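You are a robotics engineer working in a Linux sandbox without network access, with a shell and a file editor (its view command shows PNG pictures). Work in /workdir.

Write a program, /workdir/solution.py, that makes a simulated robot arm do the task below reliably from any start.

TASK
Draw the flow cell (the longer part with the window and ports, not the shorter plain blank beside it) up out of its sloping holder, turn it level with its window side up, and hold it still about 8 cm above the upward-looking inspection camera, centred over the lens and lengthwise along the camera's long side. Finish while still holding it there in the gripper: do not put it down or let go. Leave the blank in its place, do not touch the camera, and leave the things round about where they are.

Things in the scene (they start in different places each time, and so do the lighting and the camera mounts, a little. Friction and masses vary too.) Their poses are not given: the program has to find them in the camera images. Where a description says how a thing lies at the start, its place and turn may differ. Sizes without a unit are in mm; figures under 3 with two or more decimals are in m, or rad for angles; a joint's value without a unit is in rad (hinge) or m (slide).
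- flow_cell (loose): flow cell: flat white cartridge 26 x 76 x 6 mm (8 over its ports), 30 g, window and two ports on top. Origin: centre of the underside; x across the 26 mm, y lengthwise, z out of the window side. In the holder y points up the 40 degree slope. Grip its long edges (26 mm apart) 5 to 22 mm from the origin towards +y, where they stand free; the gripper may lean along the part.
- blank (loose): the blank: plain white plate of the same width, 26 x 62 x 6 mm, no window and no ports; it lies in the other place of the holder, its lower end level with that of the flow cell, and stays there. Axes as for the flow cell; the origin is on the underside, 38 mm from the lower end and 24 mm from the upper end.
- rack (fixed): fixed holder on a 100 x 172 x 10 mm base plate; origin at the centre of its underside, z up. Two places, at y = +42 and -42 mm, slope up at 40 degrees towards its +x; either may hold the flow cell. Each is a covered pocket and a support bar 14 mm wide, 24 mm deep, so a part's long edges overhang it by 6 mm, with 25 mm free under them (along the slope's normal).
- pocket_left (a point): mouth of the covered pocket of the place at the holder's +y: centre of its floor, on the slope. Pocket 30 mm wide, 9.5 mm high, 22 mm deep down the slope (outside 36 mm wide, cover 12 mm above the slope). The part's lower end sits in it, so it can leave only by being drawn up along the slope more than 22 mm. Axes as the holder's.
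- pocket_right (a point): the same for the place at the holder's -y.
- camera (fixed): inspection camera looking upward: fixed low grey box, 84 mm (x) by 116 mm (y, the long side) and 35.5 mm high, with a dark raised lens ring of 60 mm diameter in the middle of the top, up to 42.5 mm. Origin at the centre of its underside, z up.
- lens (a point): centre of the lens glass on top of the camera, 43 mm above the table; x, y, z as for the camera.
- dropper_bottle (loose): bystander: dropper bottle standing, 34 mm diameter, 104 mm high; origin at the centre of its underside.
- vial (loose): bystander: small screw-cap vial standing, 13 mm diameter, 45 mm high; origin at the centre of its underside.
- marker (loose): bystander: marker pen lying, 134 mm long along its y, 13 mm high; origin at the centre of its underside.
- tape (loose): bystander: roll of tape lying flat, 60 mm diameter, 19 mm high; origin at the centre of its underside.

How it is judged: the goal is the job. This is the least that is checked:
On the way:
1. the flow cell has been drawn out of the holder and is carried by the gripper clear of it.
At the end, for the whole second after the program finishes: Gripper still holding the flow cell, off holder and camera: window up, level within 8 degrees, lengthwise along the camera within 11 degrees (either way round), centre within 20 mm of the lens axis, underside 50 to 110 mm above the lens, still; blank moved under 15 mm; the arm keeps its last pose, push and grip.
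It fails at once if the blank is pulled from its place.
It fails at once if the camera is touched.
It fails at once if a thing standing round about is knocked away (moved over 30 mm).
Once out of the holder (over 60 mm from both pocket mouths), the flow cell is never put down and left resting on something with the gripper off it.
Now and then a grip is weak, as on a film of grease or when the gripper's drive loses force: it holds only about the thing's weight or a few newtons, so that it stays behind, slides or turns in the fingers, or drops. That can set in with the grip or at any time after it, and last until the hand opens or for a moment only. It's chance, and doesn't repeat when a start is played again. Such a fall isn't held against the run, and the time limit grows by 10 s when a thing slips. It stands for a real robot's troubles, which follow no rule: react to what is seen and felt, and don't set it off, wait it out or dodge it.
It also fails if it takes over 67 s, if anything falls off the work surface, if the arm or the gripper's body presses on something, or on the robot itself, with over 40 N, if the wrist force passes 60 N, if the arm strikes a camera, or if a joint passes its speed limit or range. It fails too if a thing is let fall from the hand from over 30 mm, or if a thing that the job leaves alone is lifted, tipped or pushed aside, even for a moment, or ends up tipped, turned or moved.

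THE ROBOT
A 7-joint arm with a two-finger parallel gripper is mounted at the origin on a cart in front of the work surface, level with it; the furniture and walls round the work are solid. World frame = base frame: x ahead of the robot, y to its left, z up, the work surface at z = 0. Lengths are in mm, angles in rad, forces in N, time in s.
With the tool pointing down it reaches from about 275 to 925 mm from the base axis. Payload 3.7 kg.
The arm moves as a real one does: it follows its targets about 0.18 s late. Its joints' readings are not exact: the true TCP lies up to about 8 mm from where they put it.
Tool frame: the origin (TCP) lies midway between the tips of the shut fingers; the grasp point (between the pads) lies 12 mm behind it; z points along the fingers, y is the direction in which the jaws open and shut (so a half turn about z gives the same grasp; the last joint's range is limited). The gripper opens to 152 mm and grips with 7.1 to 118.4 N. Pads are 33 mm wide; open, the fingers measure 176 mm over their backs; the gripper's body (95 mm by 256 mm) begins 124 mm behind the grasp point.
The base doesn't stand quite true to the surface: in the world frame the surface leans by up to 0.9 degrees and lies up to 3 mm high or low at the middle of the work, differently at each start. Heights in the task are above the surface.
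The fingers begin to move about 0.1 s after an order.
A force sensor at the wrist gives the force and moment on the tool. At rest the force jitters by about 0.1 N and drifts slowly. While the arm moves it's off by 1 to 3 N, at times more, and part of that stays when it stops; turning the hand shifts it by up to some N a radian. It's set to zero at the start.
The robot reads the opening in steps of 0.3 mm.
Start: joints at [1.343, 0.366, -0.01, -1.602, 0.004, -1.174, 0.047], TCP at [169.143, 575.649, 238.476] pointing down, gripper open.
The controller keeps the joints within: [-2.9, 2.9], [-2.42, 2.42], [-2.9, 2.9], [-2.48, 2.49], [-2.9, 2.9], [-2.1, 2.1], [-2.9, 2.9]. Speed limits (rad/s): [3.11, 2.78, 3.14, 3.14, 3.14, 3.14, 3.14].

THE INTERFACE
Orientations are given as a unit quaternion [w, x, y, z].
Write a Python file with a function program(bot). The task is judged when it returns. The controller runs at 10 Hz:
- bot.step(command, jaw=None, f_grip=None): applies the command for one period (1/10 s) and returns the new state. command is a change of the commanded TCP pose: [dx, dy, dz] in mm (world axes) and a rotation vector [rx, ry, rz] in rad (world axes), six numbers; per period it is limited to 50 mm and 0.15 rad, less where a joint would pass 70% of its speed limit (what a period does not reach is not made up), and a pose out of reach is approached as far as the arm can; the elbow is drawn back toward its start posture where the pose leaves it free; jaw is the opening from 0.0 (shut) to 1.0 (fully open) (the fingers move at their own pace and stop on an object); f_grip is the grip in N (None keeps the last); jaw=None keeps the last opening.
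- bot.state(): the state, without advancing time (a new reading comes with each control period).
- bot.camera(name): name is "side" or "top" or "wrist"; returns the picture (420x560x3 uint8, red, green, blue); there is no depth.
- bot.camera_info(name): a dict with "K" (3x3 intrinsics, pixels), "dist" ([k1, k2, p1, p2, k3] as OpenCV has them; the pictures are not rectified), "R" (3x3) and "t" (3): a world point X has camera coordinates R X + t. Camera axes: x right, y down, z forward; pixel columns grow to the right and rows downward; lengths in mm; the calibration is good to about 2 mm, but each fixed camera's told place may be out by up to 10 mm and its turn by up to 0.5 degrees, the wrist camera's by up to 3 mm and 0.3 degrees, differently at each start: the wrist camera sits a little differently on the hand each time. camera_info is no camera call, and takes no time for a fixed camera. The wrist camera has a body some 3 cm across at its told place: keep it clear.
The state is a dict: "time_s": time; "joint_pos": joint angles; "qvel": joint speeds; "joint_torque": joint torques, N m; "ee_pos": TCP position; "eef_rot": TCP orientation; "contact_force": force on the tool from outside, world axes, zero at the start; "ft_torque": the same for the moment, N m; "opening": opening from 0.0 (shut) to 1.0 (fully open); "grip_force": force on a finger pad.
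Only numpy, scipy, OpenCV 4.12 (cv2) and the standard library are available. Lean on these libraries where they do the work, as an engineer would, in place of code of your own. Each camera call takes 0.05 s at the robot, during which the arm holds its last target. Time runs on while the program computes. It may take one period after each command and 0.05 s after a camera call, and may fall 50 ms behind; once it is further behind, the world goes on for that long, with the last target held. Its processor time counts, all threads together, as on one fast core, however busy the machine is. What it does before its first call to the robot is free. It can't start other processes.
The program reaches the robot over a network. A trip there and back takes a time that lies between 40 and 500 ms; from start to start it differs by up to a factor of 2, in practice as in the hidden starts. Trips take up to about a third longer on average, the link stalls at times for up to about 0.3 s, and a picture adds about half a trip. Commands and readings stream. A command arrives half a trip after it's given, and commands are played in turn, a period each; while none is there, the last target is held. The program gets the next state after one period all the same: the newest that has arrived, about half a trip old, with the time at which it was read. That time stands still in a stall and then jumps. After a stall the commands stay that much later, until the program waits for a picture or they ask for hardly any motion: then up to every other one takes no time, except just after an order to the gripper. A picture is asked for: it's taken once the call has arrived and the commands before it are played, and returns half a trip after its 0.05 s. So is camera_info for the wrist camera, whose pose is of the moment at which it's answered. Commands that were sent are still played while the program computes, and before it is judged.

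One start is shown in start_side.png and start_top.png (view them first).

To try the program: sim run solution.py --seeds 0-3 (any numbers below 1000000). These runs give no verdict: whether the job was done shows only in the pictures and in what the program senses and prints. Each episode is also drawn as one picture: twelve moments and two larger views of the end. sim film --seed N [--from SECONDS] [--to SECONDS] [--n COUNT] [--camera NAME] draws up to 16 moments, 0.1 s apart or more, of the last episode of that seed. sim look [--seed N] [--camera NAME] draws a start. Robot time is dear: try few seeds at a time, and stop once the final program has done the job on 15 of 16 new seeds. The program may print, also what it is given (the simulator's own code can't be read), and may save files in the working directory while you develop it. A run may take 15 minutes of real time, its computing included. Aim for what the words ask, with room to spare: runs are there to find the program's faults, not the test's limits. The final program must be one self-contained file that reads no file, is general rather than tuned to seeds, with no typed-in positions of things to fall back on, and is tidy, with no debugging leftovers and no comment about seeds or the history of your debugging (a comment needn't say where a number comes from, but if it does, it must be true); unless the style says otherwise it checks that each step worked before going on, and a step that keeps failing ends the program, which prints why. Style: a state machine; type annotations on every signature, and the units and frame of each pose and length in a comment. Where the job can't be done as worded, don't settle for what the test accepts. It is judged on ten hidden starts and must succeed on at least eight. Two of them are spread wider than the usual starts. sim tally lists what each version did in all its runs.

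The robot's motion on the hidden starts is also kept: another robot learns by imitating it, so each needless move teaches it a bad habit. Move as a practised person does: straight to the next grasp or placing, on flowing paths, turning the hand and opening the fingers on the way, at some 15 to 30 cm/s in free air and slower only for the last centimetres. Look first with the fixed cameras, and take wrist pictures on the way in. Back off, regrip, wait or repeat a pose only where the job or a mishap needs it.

View /workdir/start_side.png

View /workdir/start_top.png

```bash
cd /workdir; ls -la; sim --help; sim run --help; sim look --help; sim film --help; nproc; python3 -V
```

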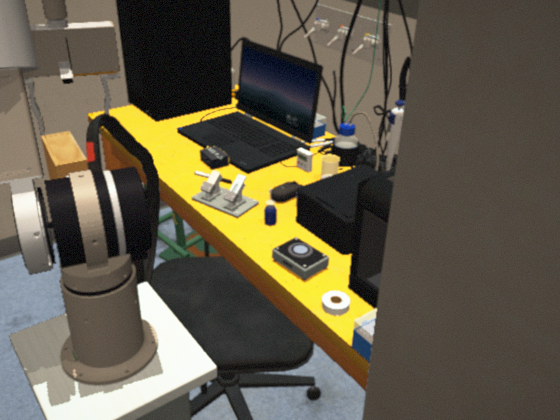

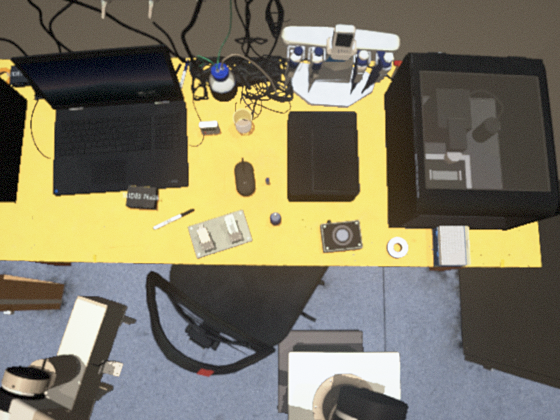

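```text
total 812
drwxr-xr-x  3 agent agent   4096 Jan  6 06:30 .
drwxr-xr-x 23 root  root    4096 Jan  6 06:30 ..
drwxr-xr-x  2 agent agent   4096 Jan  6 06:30 pics
-rw-r--r--  1 agent agent 408493 Jan  1  1970 start_side.png
-rw-r--r--  1 agent agent 408063 Jan  1  1970 start_top.png
usage: sim [-h] {run,look,film,tally} ...

positional arguments:
  {run,look,film,tally}

options:
  -h, --help            show this help message and exit
usage: sim run [-h] [--seeds SEEDS] [--film] program

positional arguments:
  program

options:
  -h, --help     show this help message and exit
  --seeds SEEDS
  --film
usage: sim look [-h] [--seed SEED] [--camera CAMERA]

options:
  -h, --help       show this help message and exit
  --seed SEED
  --camera CAMERA
usage: sim film [-h] [--seed SEED] [--from START] [--to STOP] [--n N]
                [--camera CAMERA]

options:
  -h, --help       show this help message and exit
  --seed SEED
  --from START
  --to STOP
  --n N
  --camera CAMERA
4
Python 3.13.15
```

```bash
cd /workdir; ls pics; cat > probe.py <<'E'
import numpy as np, cv2, pickle, time
def program(bot):
    s=bot.state(); print(s)
    d={}
    for n in ("top","side","wrist"):
        d[n]=(bot.camera(n),bot.camera_info(n)); print(n,d[n][1], bot.state()['time_s'])
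    d['s']=s
    pickle.dump(d,open('data/p_%d.pkl'%(time.time()*1000%1e9),'wb'))
E
mkdir -p data; sim run probe.py --seeds 0-1; for s in 1 2 3 4 5 6; do sim look --seed $s --camera top; done; ls pics data
```

```text
seed 0: ran (2.87 s)
  peaks (forces smoothed over 0.04 s; joint_speed as a share of its limit): {'wrist_N': 0.03, 'joint_speed': 0.0}
  printed:
    {'time_s': 0.0, 'joint_pos': array([ 1.34278883,  0.36686197, -0.00997783, -1.60256361,  0.00402884,
           -1.17371046,  0.04682282]), 'qvel': array([-0.00066382, -0.00031602, -0.00033059,  0.00076624,  0.00033336,
           -0.00058686,  0.00046854]), 'joint_torque': array([-5.93461639e-02, -5.06475485e+01, -2.52112578e+00,  2.10251170e+01,
           -1.13230738e+00, -1.20110666e-01,  1.41480019e-02]), 'ee_pos': array([168.92140381, 575.20896257, 237.7611915 ]), 'eef_rot': array([ 4.32937556e-04,  8.00573533e-01,  5.99234039e-01, -6.30657278e-04]), 'contact_force': array([0., 0., 0.]), 'ft_torque': array([-0.00136158, -0.00088072, -0.00204803]), 'grip_force': 0.0, 'opening': 1.0007345225603357}
    top {'K': array([[462.38495709,   0.        , 275.30900868],
           [  0.        , 462.38495709, 212.86167597],
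           [  0.        ,   0.        ,   1.        ]]), 'dist': array([-0.08426725,  0.        ,  0.        ,  0.        ,  0.        ]), 'R': array([[-0.00746775, -0.99994301, -0.00762897],
           [-0.97989813,  0.00883861, -0.19930263],
           [ 0.19935871,  0.00598728, -0.97990829]]), 't': array([ 238.43172168,  570.57129326, 1268.40726497])} 0.2667
    side {'K': array([[576.41097432,   0.        , 273.86132202],
           [  0.        , 576.41097432, 196.66928968],
           [  0.        ,   0.        ,   1.        ]]), 'dist': array([0.06139255, 0.        , 0.        , 0.        , 0.        ]), 'R': array([[ 0.79115547, -0.61090898, -0.02938091],
           [-0.32295527, -0.3764818 , -0.86830948],
           [ 0.51939668,  0.69645651, -0.49515191]]), 't': array([-304.47945127,  312.58876785, 1166.01936181])} 0.7083
    wrist {'K': array([[291.19600747,   0.        , 278.19292209],
           [  0.        , 291.19600747, 204.76116192],
           [  0.        ,   0.        ,   1.        ]]), 'dist': array([-0.00824017,  0.        ,  0.        ,  0.        ,  0.        ]), 'R': array([[ 9.59685731e-01, -2.81074928e-01,  4.26806733e-04],
           [-2.75418969e-01, -9.40069090e-01,  2.01033573e-01],
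           [-5.61042692e-02, -1.93046602e-01, -9.79584259e-01]]), 't': array([ 14.18404409, 561.31459833, 605.92910379])} 1.45
seed 1: ran (3.23 s)
  peaks (forces smoothed over 0.04 s; joint_speed as a share of its limit): {'wrist_N': 0.03, 'joint_speed': 0.0}
  printed:
    {'time_s': 0.0, 'joint_pos': array([ 1.34282148,  0.36686748, -0.00999139, -1.60258308,  0.00403905,
           -1.17368195,  0.04679375]), 'qvel': array([-6.20523645e-04, -4.51544468e-05,  5.91222610e-04,  7.74562759e-04,
           -1.41338239e-04, -2.33855033e-04,  3.19522118e-04]), 'joint_torque': array([-6.71585278e-01, -4.99423989e+01, -2.68404521e+00,  2.85936674e+01,
           -1.16988402e+00, -5.41445986e-02,  1.38754741e-02]), 'ee_pos': array([168.90621258, 575.21190417, 237.75017942]), 'eef_rot': array([ 4.30072637e-04,  8.00560043e-01,  5.99252062e-01, -6.30694884e-04]), 'contact_force': array([0., 0., 0.]), 'ft_torque': array([ 0.00202101, -0.00462398,  0.00136805]), 'grip_force': 0.0, 'opening': 1.0007345225603357}
    top {'K': array([[462.38495709,   0.        , 275.30900868],
           [  0.        , 462.38495709, 212.86167597],
           [  0.        ,   0.        ,   1.        ]]), 'dist': array([-0.08426725,  0.        ,  0.        ,  0.        ,  0.        ]), 'R': array([[-0.01886089, -0.99982043,  0.00183773],
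           [-0.98633548,  0.01830557, -0.1637291 ],
           [ 0.16366606, -0.00490069, -0.98650363]]), 't': array([ 232.54699966,  531.87352215, 1281.52522485])} 0.3583
    side {'K': array([[576.41097432,   0.        , 273.86132202],
           [  0.        , 576.41097432, 196.66928968],
           [  0.        ,   0.        ,   1.        ]]), 'dist': array([0.06139255, 0.        , 0.        , 0.        , 0.        ]), 'R': array([[ 0.79586054, -0.60517615, -0.01917856],
           [-0.33563849, -0.41458877, -0.84585043],
           [ 0.50393729,  0.67961605, -0.53307526]]), 't': array([-321.07466939,  305.82617555, 1177.94209578])} 0.8583
    wrist {'K': array([[291.19600747,   0.        , 278.19292209],
           [  0.        , 291.19600747, 204.76116192],
           [  0.        ,   0.        ,   1.        ]]), 'dist': array([-0.00824017,  0.        ,  0.        ,  0.        ,  0.        ]), 'R': array([[ 9.59691807e-01, -2.81054192e-01,  4.19564788e-04],
           [-2.75396832e-01, -9.40073981e-01,  2.01041028e-01],
           [-5.61090018e-02, -1.93052975e-01, -9.79582732e-01]]), 't': array([ 14.1886834 , 561.30502934, 605.93531654])} 1.7417
2 run
picture: /workdir/pics/look_1.png
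picture: /workdir/pics/look_2.png
picture: /workdir/pics/look_3.png
picture: /workdir/pics/look_4.png
picture: /workdir/pics/look_5.png
picture: /workdir/pics/look_6.png
data:
p_217044243.pkl
p_217044442.pkl

pics:
look_1.png
look_2.png
look_3.png
look_4.png
look_5.png
look_6.png
```

```bash
cd /workdir; cat > v.py <<'E'
import cv2,numpy as np,pickle,glob
ims=[cv2.imread(f'pics/look_{s}.png') for s in range(1,7)]
print(ims[0].shape)
cv2.imwrite('m.png',np.vstack([np.hstack(ims[:3]),np.hstack(ims[3:])]))
d=pickle.load(open(sorted(glob.glob('data/p_*'))[0],'rb'))
a=cv2.resize(d['top'][0][150:290,130:430,::-1],None,fx=4,fy=4,interpolation=cv2.INTER_CUBIC)
b=cv2.resize(d['side'][0][150:330,130:430,::-1],None,fx=4,fy=4,interpolation=cv2.INTER_CUBIC)
cv2.imwrite('m2.png',np.vstack([a,b])); cv2.imwrite('m3.png',d['wrist'][0][...,::-1])
E
python3 v.py
```

View /workdir/m.png

View /workdir/m2.png

View /workdir/m3.png

```text
(420, 560, 3)
```

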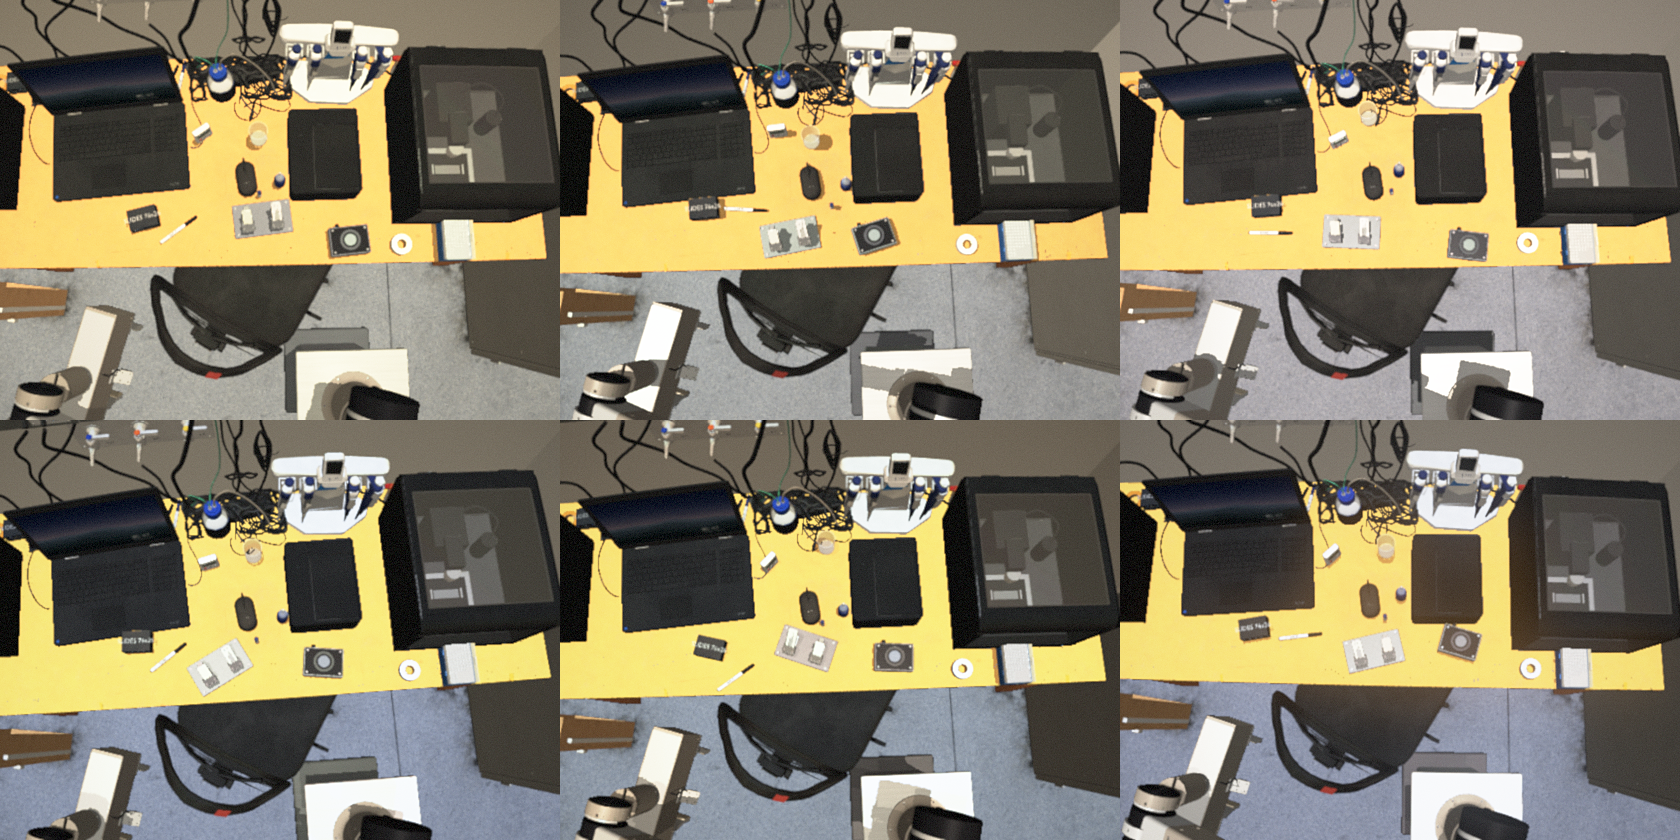

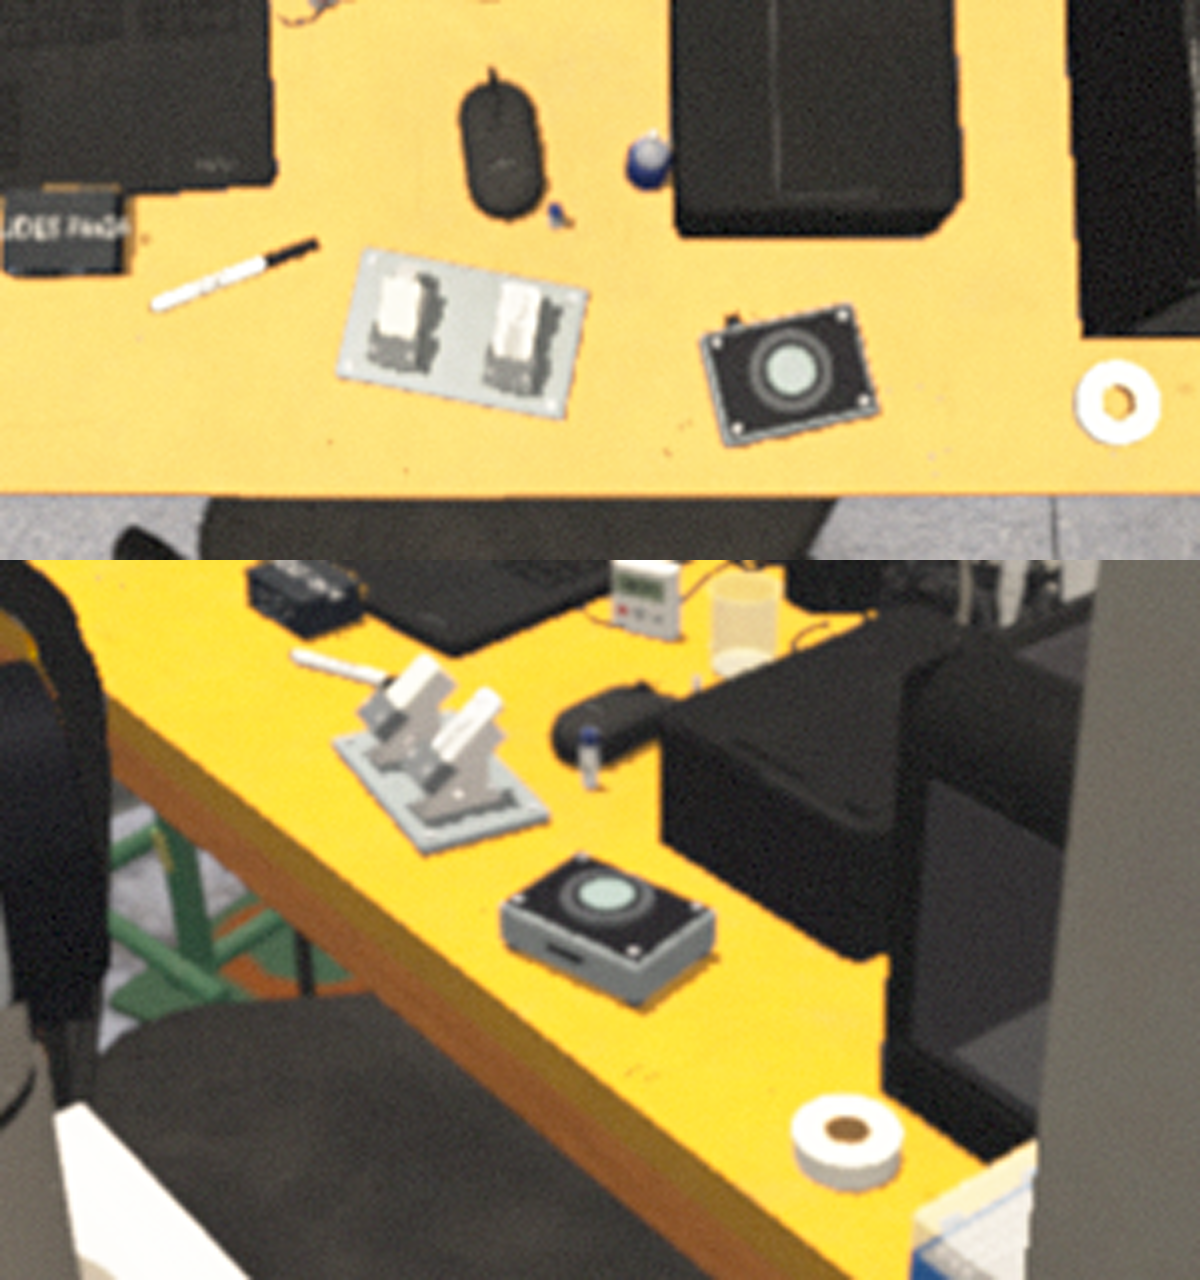

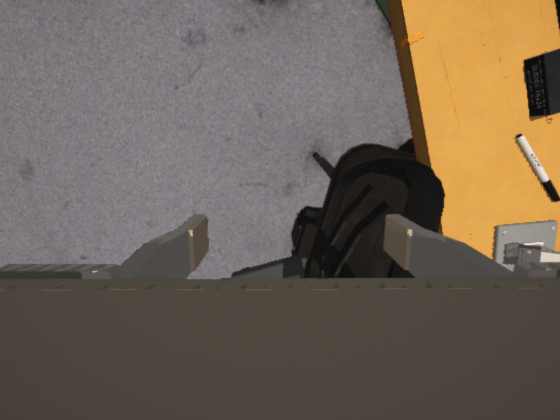

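```bash
cd /workdir; cat > v.py <<'E'
import cv2,numpy as np,pickle,glob
from scipy.spatial.transform import Rotation as Ro
def proj(c,P):
    q=P@c['R'].T+c['t']; u=q[...,:2]/q[...,2:]; r=(u**2).sum(-1,keepdims=True)
    return u*(1+c['dist'][0]*r)*c['K'][0,0]+c['K'][:2,2]
out=[]
for f in sorted(glob.glob('data/p_*')):
    d=pickle.load(open(f,'rb'))
    im,c=d['top']
    X,Y=np.meshgrid(np.arange(850,350,-.8),np.arange(700,-400,-.8),indexing='ij')
    uv=proj(c,np.stack([X,Y,0*X],-1)).astype('f4')
    r=cv2.remap(im,uv[...,0],uv[...,1],cv2.INTER_CUBIC)[...,::-1].copy()
    for x in range(400,850,100): cv2.putText(r,str(x),(0,int((850-x)/.8)),0,.5,(0,0,255)); cv2.line(r,(0,int((850-x)/.8)),(2000,int((850-x)/.8)),(0,0,255))
    for y in range(-300,700,100): cv2.putText(r,str(y),(int((700-y)/.8),20),0,.5,(0,0,255)); cv2.line(r,(int((700-y)/.8),0),(int((700-y)/.8),2000),(0,0,255))
    out.append(r)
    for n in('top','side','wrist'): print(n,-d[n][1]['R'].T@d[n][1]['t'])
    s=d['s'];R=Ro.from_quat(s['eef_rot'],scalar_first=True).as_matrix();c=d['wrist'][1]
    print(R.T@(-c['R'].T@c['t']-s['ee_pos']),R.T@c['R'].T)
cv2.imwrite('m.png',np.vstack(out))
E
python3 v.py; for s in $(seq 7 30); do sim look --seed $s --camera top >/dev/null; done
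python3 -c "
import cv2,numpy as np
ims=[cv2.resize(cv2.imread(f'pics/look_{s}.png')[140:290,110:450],None,fx=1.4,fy=1.4) for s in range(7,31)]
cv2.imwrite('m2.png',np.vstack([np.hstack(ims[i:i+4]) for i in range(0,24,4)]))"
```

View /workdir/m.png

View /workdir/m2.png

```text
top [ 308.01425694  225.78077494 1358.45814643]
side [-263.7838151  -880.40702926  839.83461936]
wrist [174.97967275 648.63383745 480.70947908]
[  71.78438482  -14.89636254 -243.05737139] [[ 7.93150297e-04 -9.79890270e-01 -1.99535532e-01]
 [ 9.99999565e-01  6.79299110e-04  6.39040885e-04]
 [-4.90645636e-04 -1.99535953e-01  9.79890383e-01]]
top [ 319.24958494  229.04935964 1350.88509722]
side [-235.4312536  -868.06298565  880.45724017]
wrist [174.96328918 648.63365777 480.71247953]
[  71.78252296  -14.89451305 -243.07106828] [[ 7.69741826e-04 -9.79888093e-01 -1.99546315e-01]
 [ 9.99999585e-01  6.56875965e-04  6.31816073e-04]
 [-4.88031868e-04 -1.99546719e-01  9.79888192e-01]]
```

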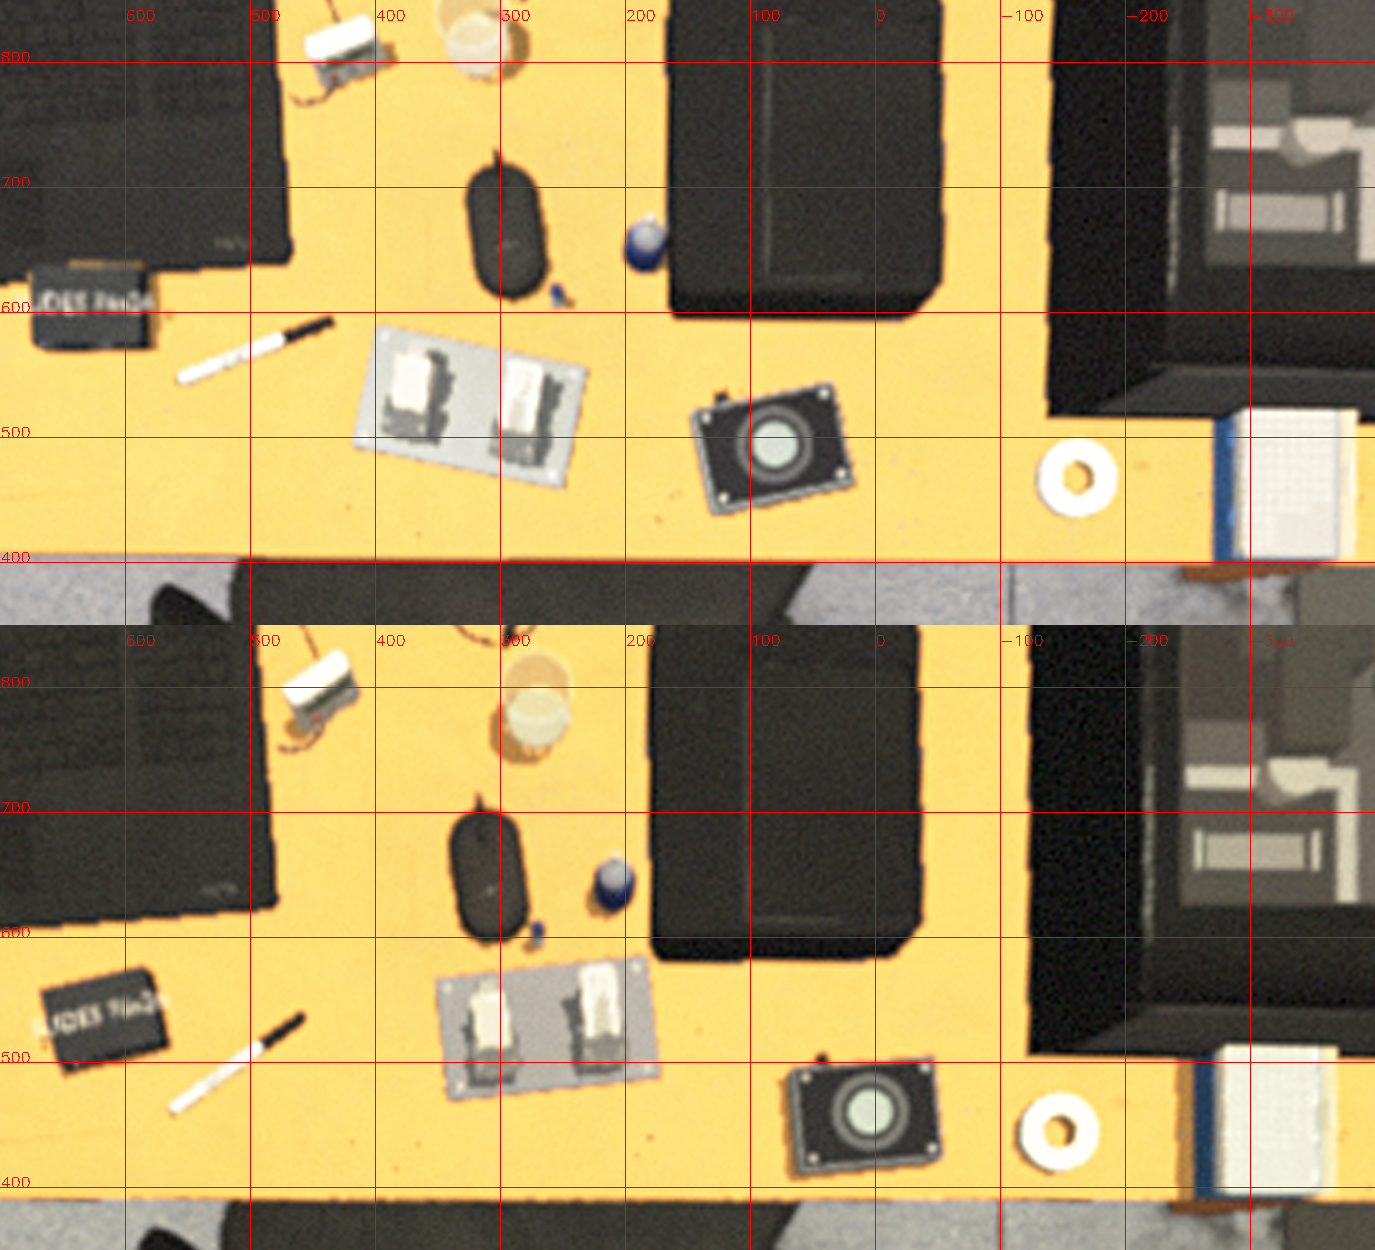

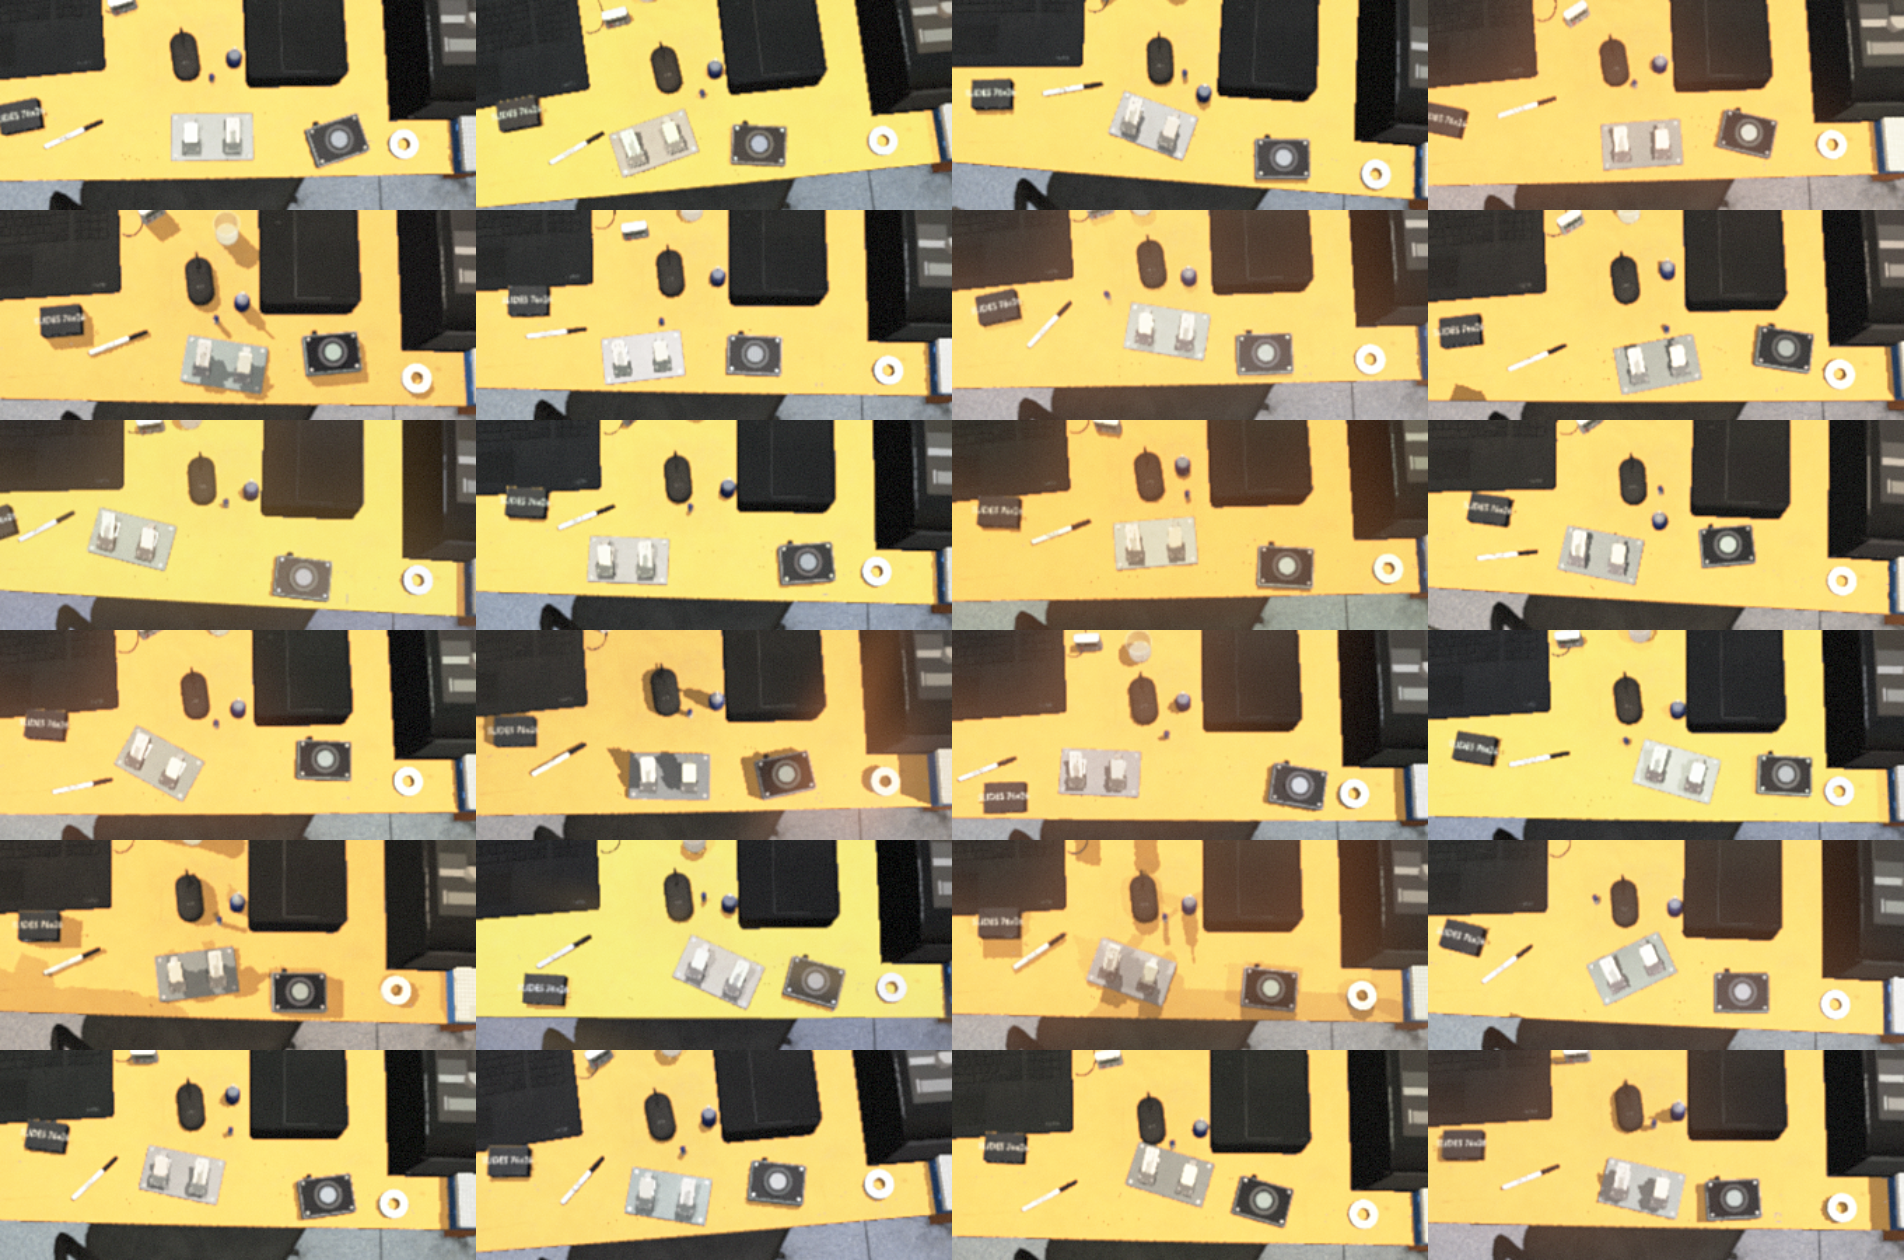

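```bash
cd /workdir; cat > probe2.py <<'E'
import numpy as np, cv2, pickle, time
from scipy.spatial.transform import Rotation as Ro
def program(bot):
    s=bot.state(); P=[s['ee_pos'].copy(),Ro.from_quat(s['eef_rot'],scalar_first=True)]
    log=[];shots=[]
    def go(p,R,T,jaw=None):
        n=int(T*10);d=p-P[0];r=(R*P[1].inv()).as_rotvec();f=lambda u:u**3*(10-15*u+6*u*u)
        for i in range(n):
            k=f((i+1)/n)-f(i/n); log.append(bot.step(np.r_[d*k,r*k],jaw=jaw))
        P[:]=p,R
    def shot():
        a=bot.state();im=bot.camera('wrist');b=bot.state();c=bot.camera_info('wrist');e=bot.state()
        im2=bot.camera('wrist');f=bot.state()
        for x in (a,b,e,f):print(x['time_s'],x['ee_pos']-P[0],(Ro.from_quat(x['eef_rot'],scalar_first=True)*P[1].inv()).as_rotvec().round(4),x['contact_force'].round(2))
        print(f['joint_pos'].round(2),f['opening']*152)
        shots.append((im2,c,f,bot.camera('side'),bot.camera('top')))
    Rr=Ro.from_euler('z',-11.9,degrees=True);o=np.array([527,322,0.])
    down=Ro.from_euler('x',180,degrees=True)
    Rt=Rr*Ro.from_euler('y',-40,degrees=True)*down
    g=o+Rr.apply([15,-42,75])
    go(g-Rt.apply([0,0,110]),Rt,2.6,55/152);shot()
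    go(g-Rt.apply([0,0,55]),Rt,.8);shot()
    go(o+[0,0,170],Rr*down,1.5);shot()
    go(np.array([489,100,150.]),Ro.from_euler('z',105,degrees=True)*down,2.5,26/152);shot()
    pickle.dump((shots,log),open('data/e0.pkl','wb'))
E
sim run probe2.py --seeds 0; python3 -c "
import pickle,cv2,numpy as np
s,l=pickle.load(open('data/e0.pkl','rb'))
w=[cv2.resize(x[0][:300,80:500,::-1],None,fx=2.3,fy=2.3,interpolation=cv2.INTER_CUBIC) for x in s]
cv2.imwrite('m.png',np.vstack([np.hstack(w[:2]),np.hstack(w[2:])]))
cv2.imwrite('m2.png',np.vstack([np.hstack([x[k][...,::-1] for x in (s[1],s[3])]) for k in (3,4)]))"
```

View /workdir/m.png

View /workdir/m2.png

```text
seed 0: stopped at 1.51 s: the force at the wrist passed 60 N (1.51 s)
  peaks (forces smoothed over 0.04 s; joint_speed as a share of its limit): {'wrist_N': 60.02, 'joint_speed': 0.45}
seed 0 drawn, picture: /workdir/pics/film_3_0.png
1 run
Traceback (most recent call last):
  File "<string>", line 3, in <module>
    s,l=pickle.load(open('data/e0.pkl','rb'))
                    ~~~~^^^^^^^^^^^^^^^^^^^^
FileNotFoundError: [Errno 2] No such file or directory: 'data/e0.pkl'
```

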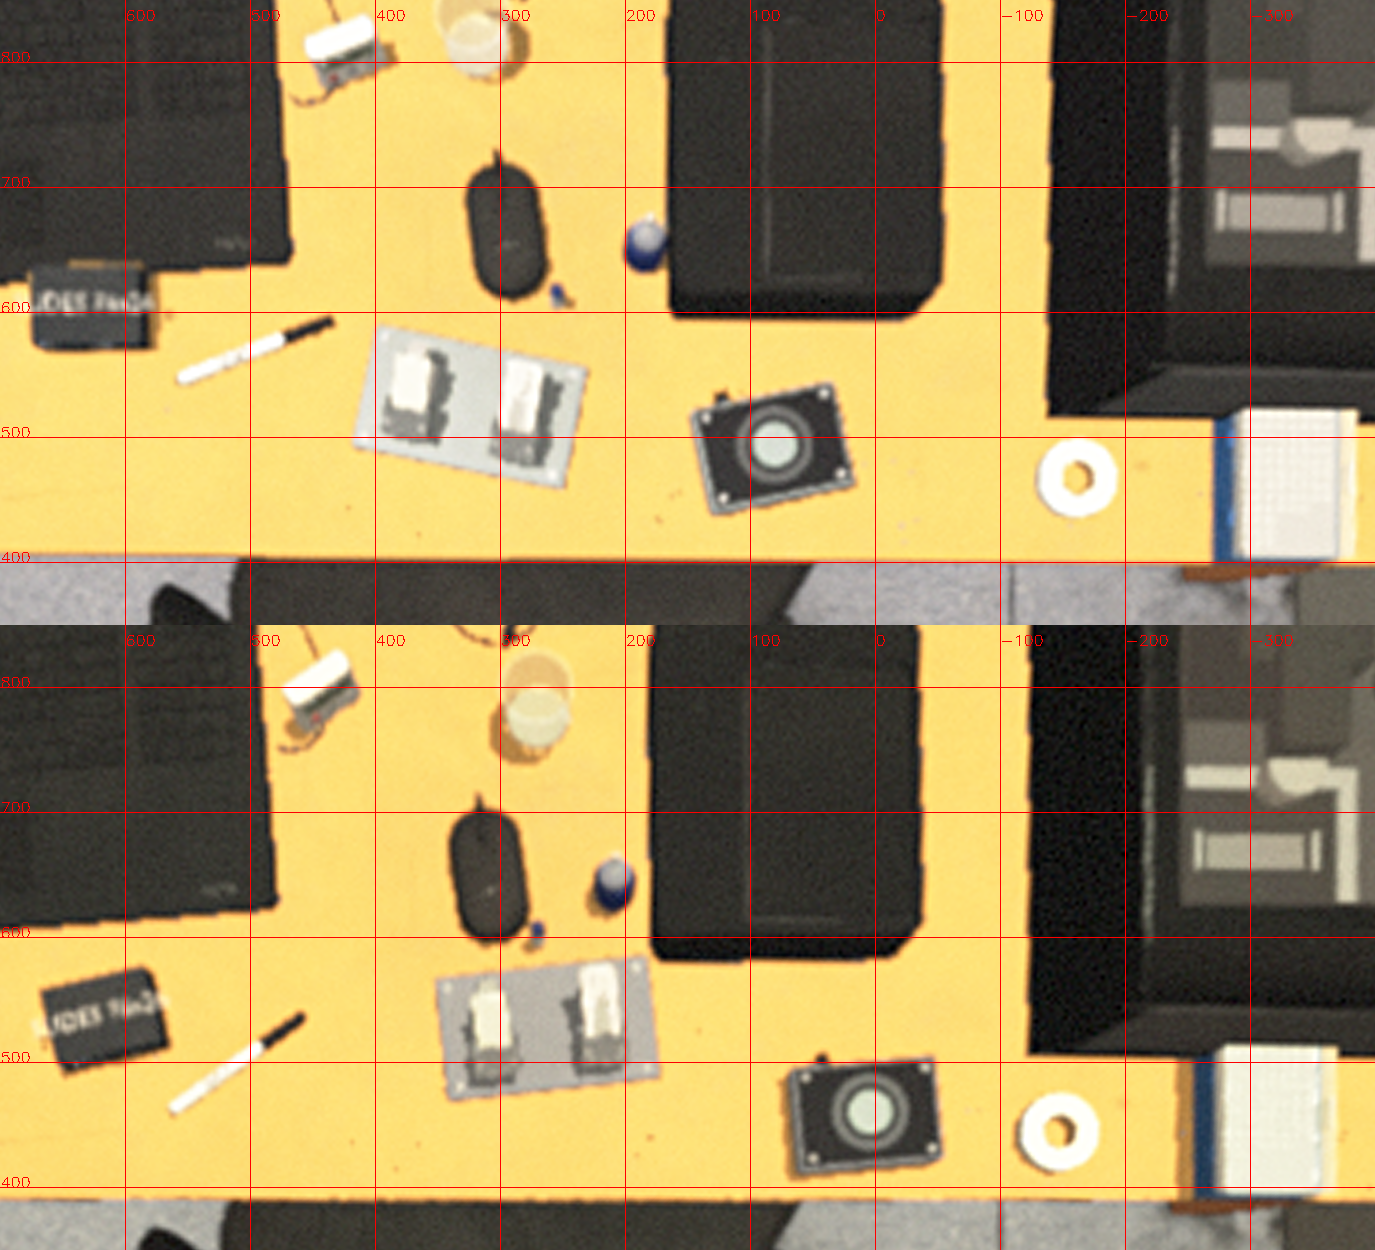

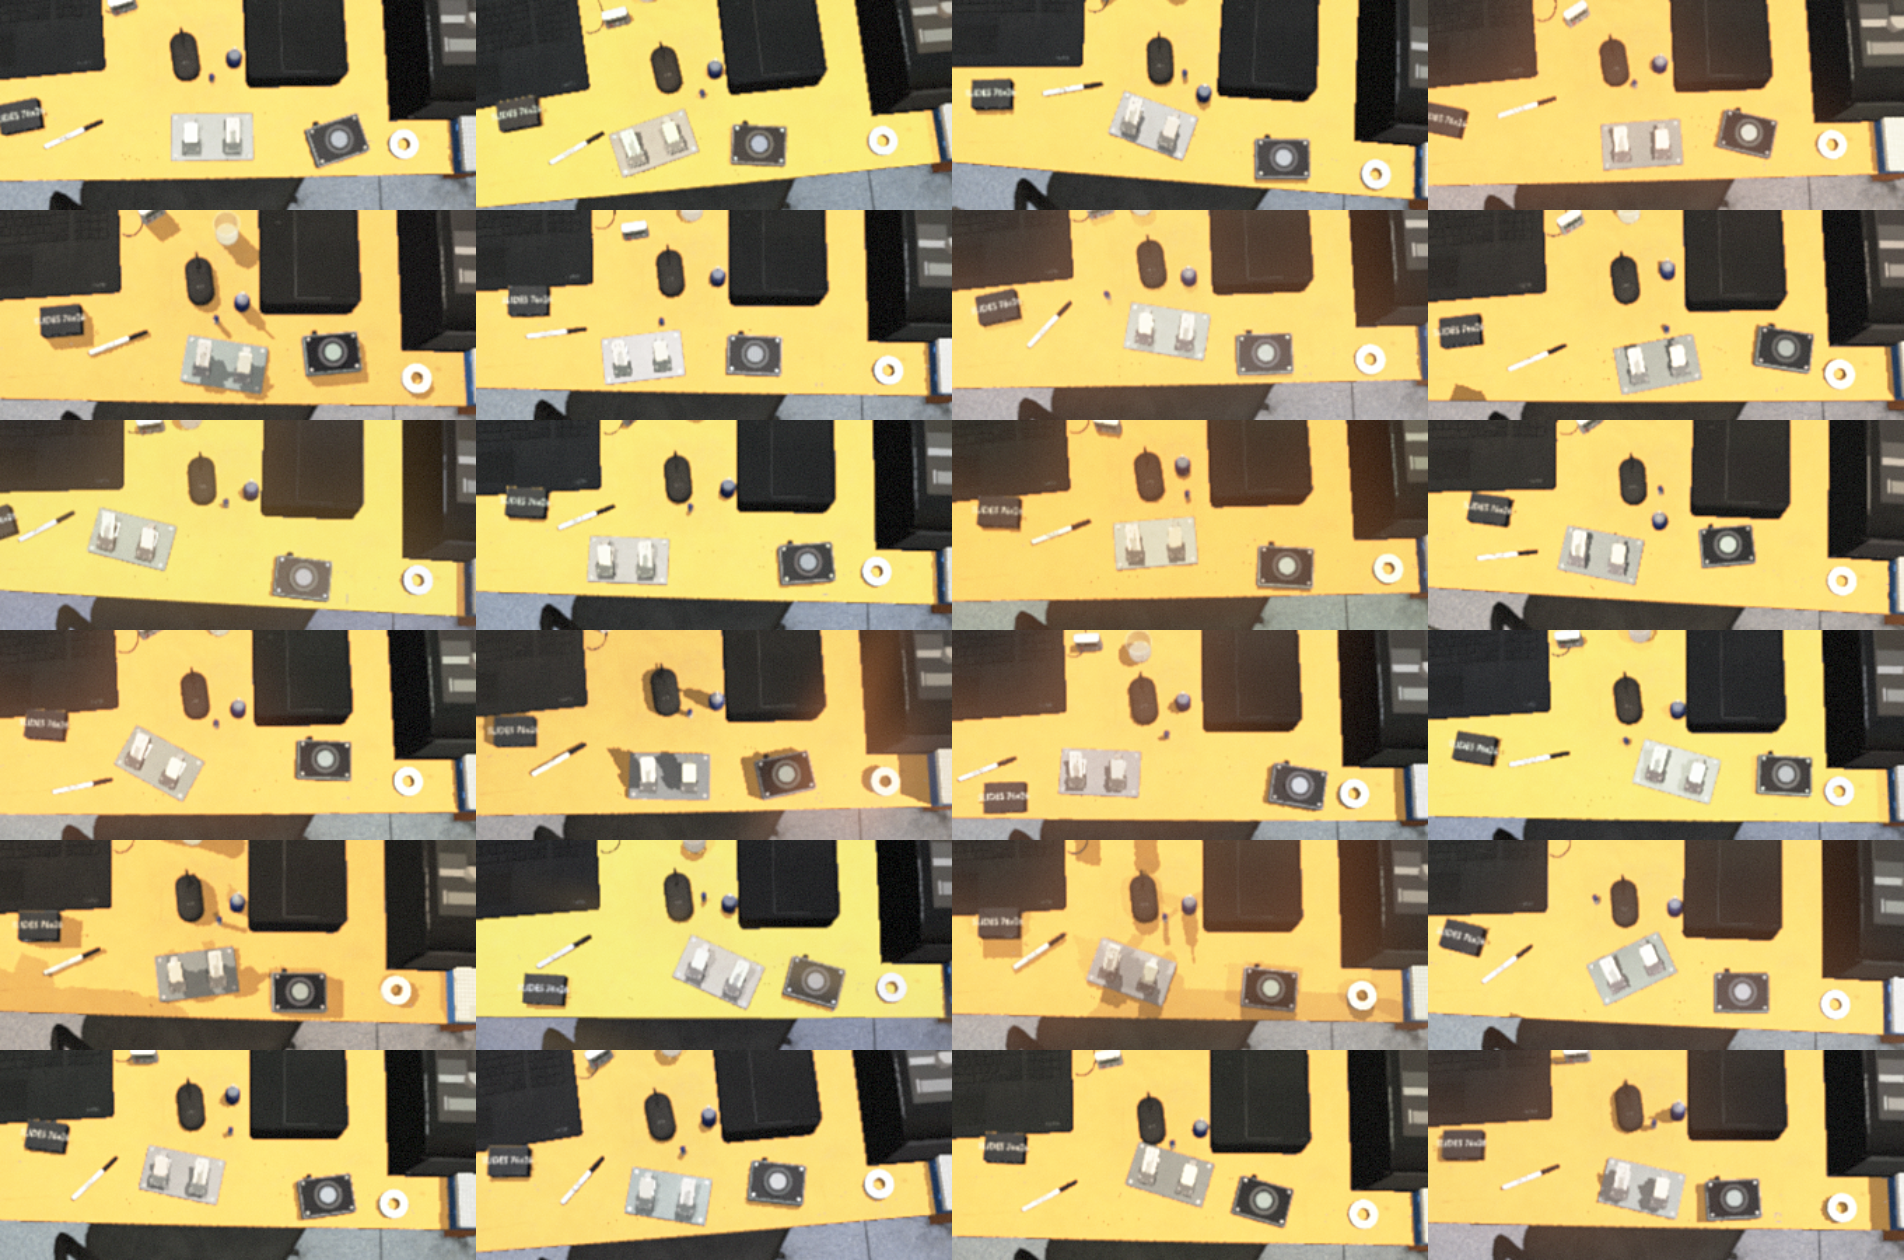

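View /workdir/pics/film_3_0.png

```bash
cd /workdir; python3 -c "
import pickle,cv2,numpy as np,glob
d=pickle.load(open(sorted(glob.glob('data/p_*'))[0],'rb'))
a=cv2.resize(d['top'][0][240:400,120:320,::-1],None,fx=4,fy=4,interpolation=cv2.INTER_CUBIC)
b=cv2.resize(d['side'][0][90:250,40:240,::-1],None,fx=4,fy=4,interpolation=cv2.INTER_CUBIC)
cv2.imwrite('m.png',(255*(np.hstack([a,b])/255)**.6).astype('u1'))"
```

View /workdir/m.png

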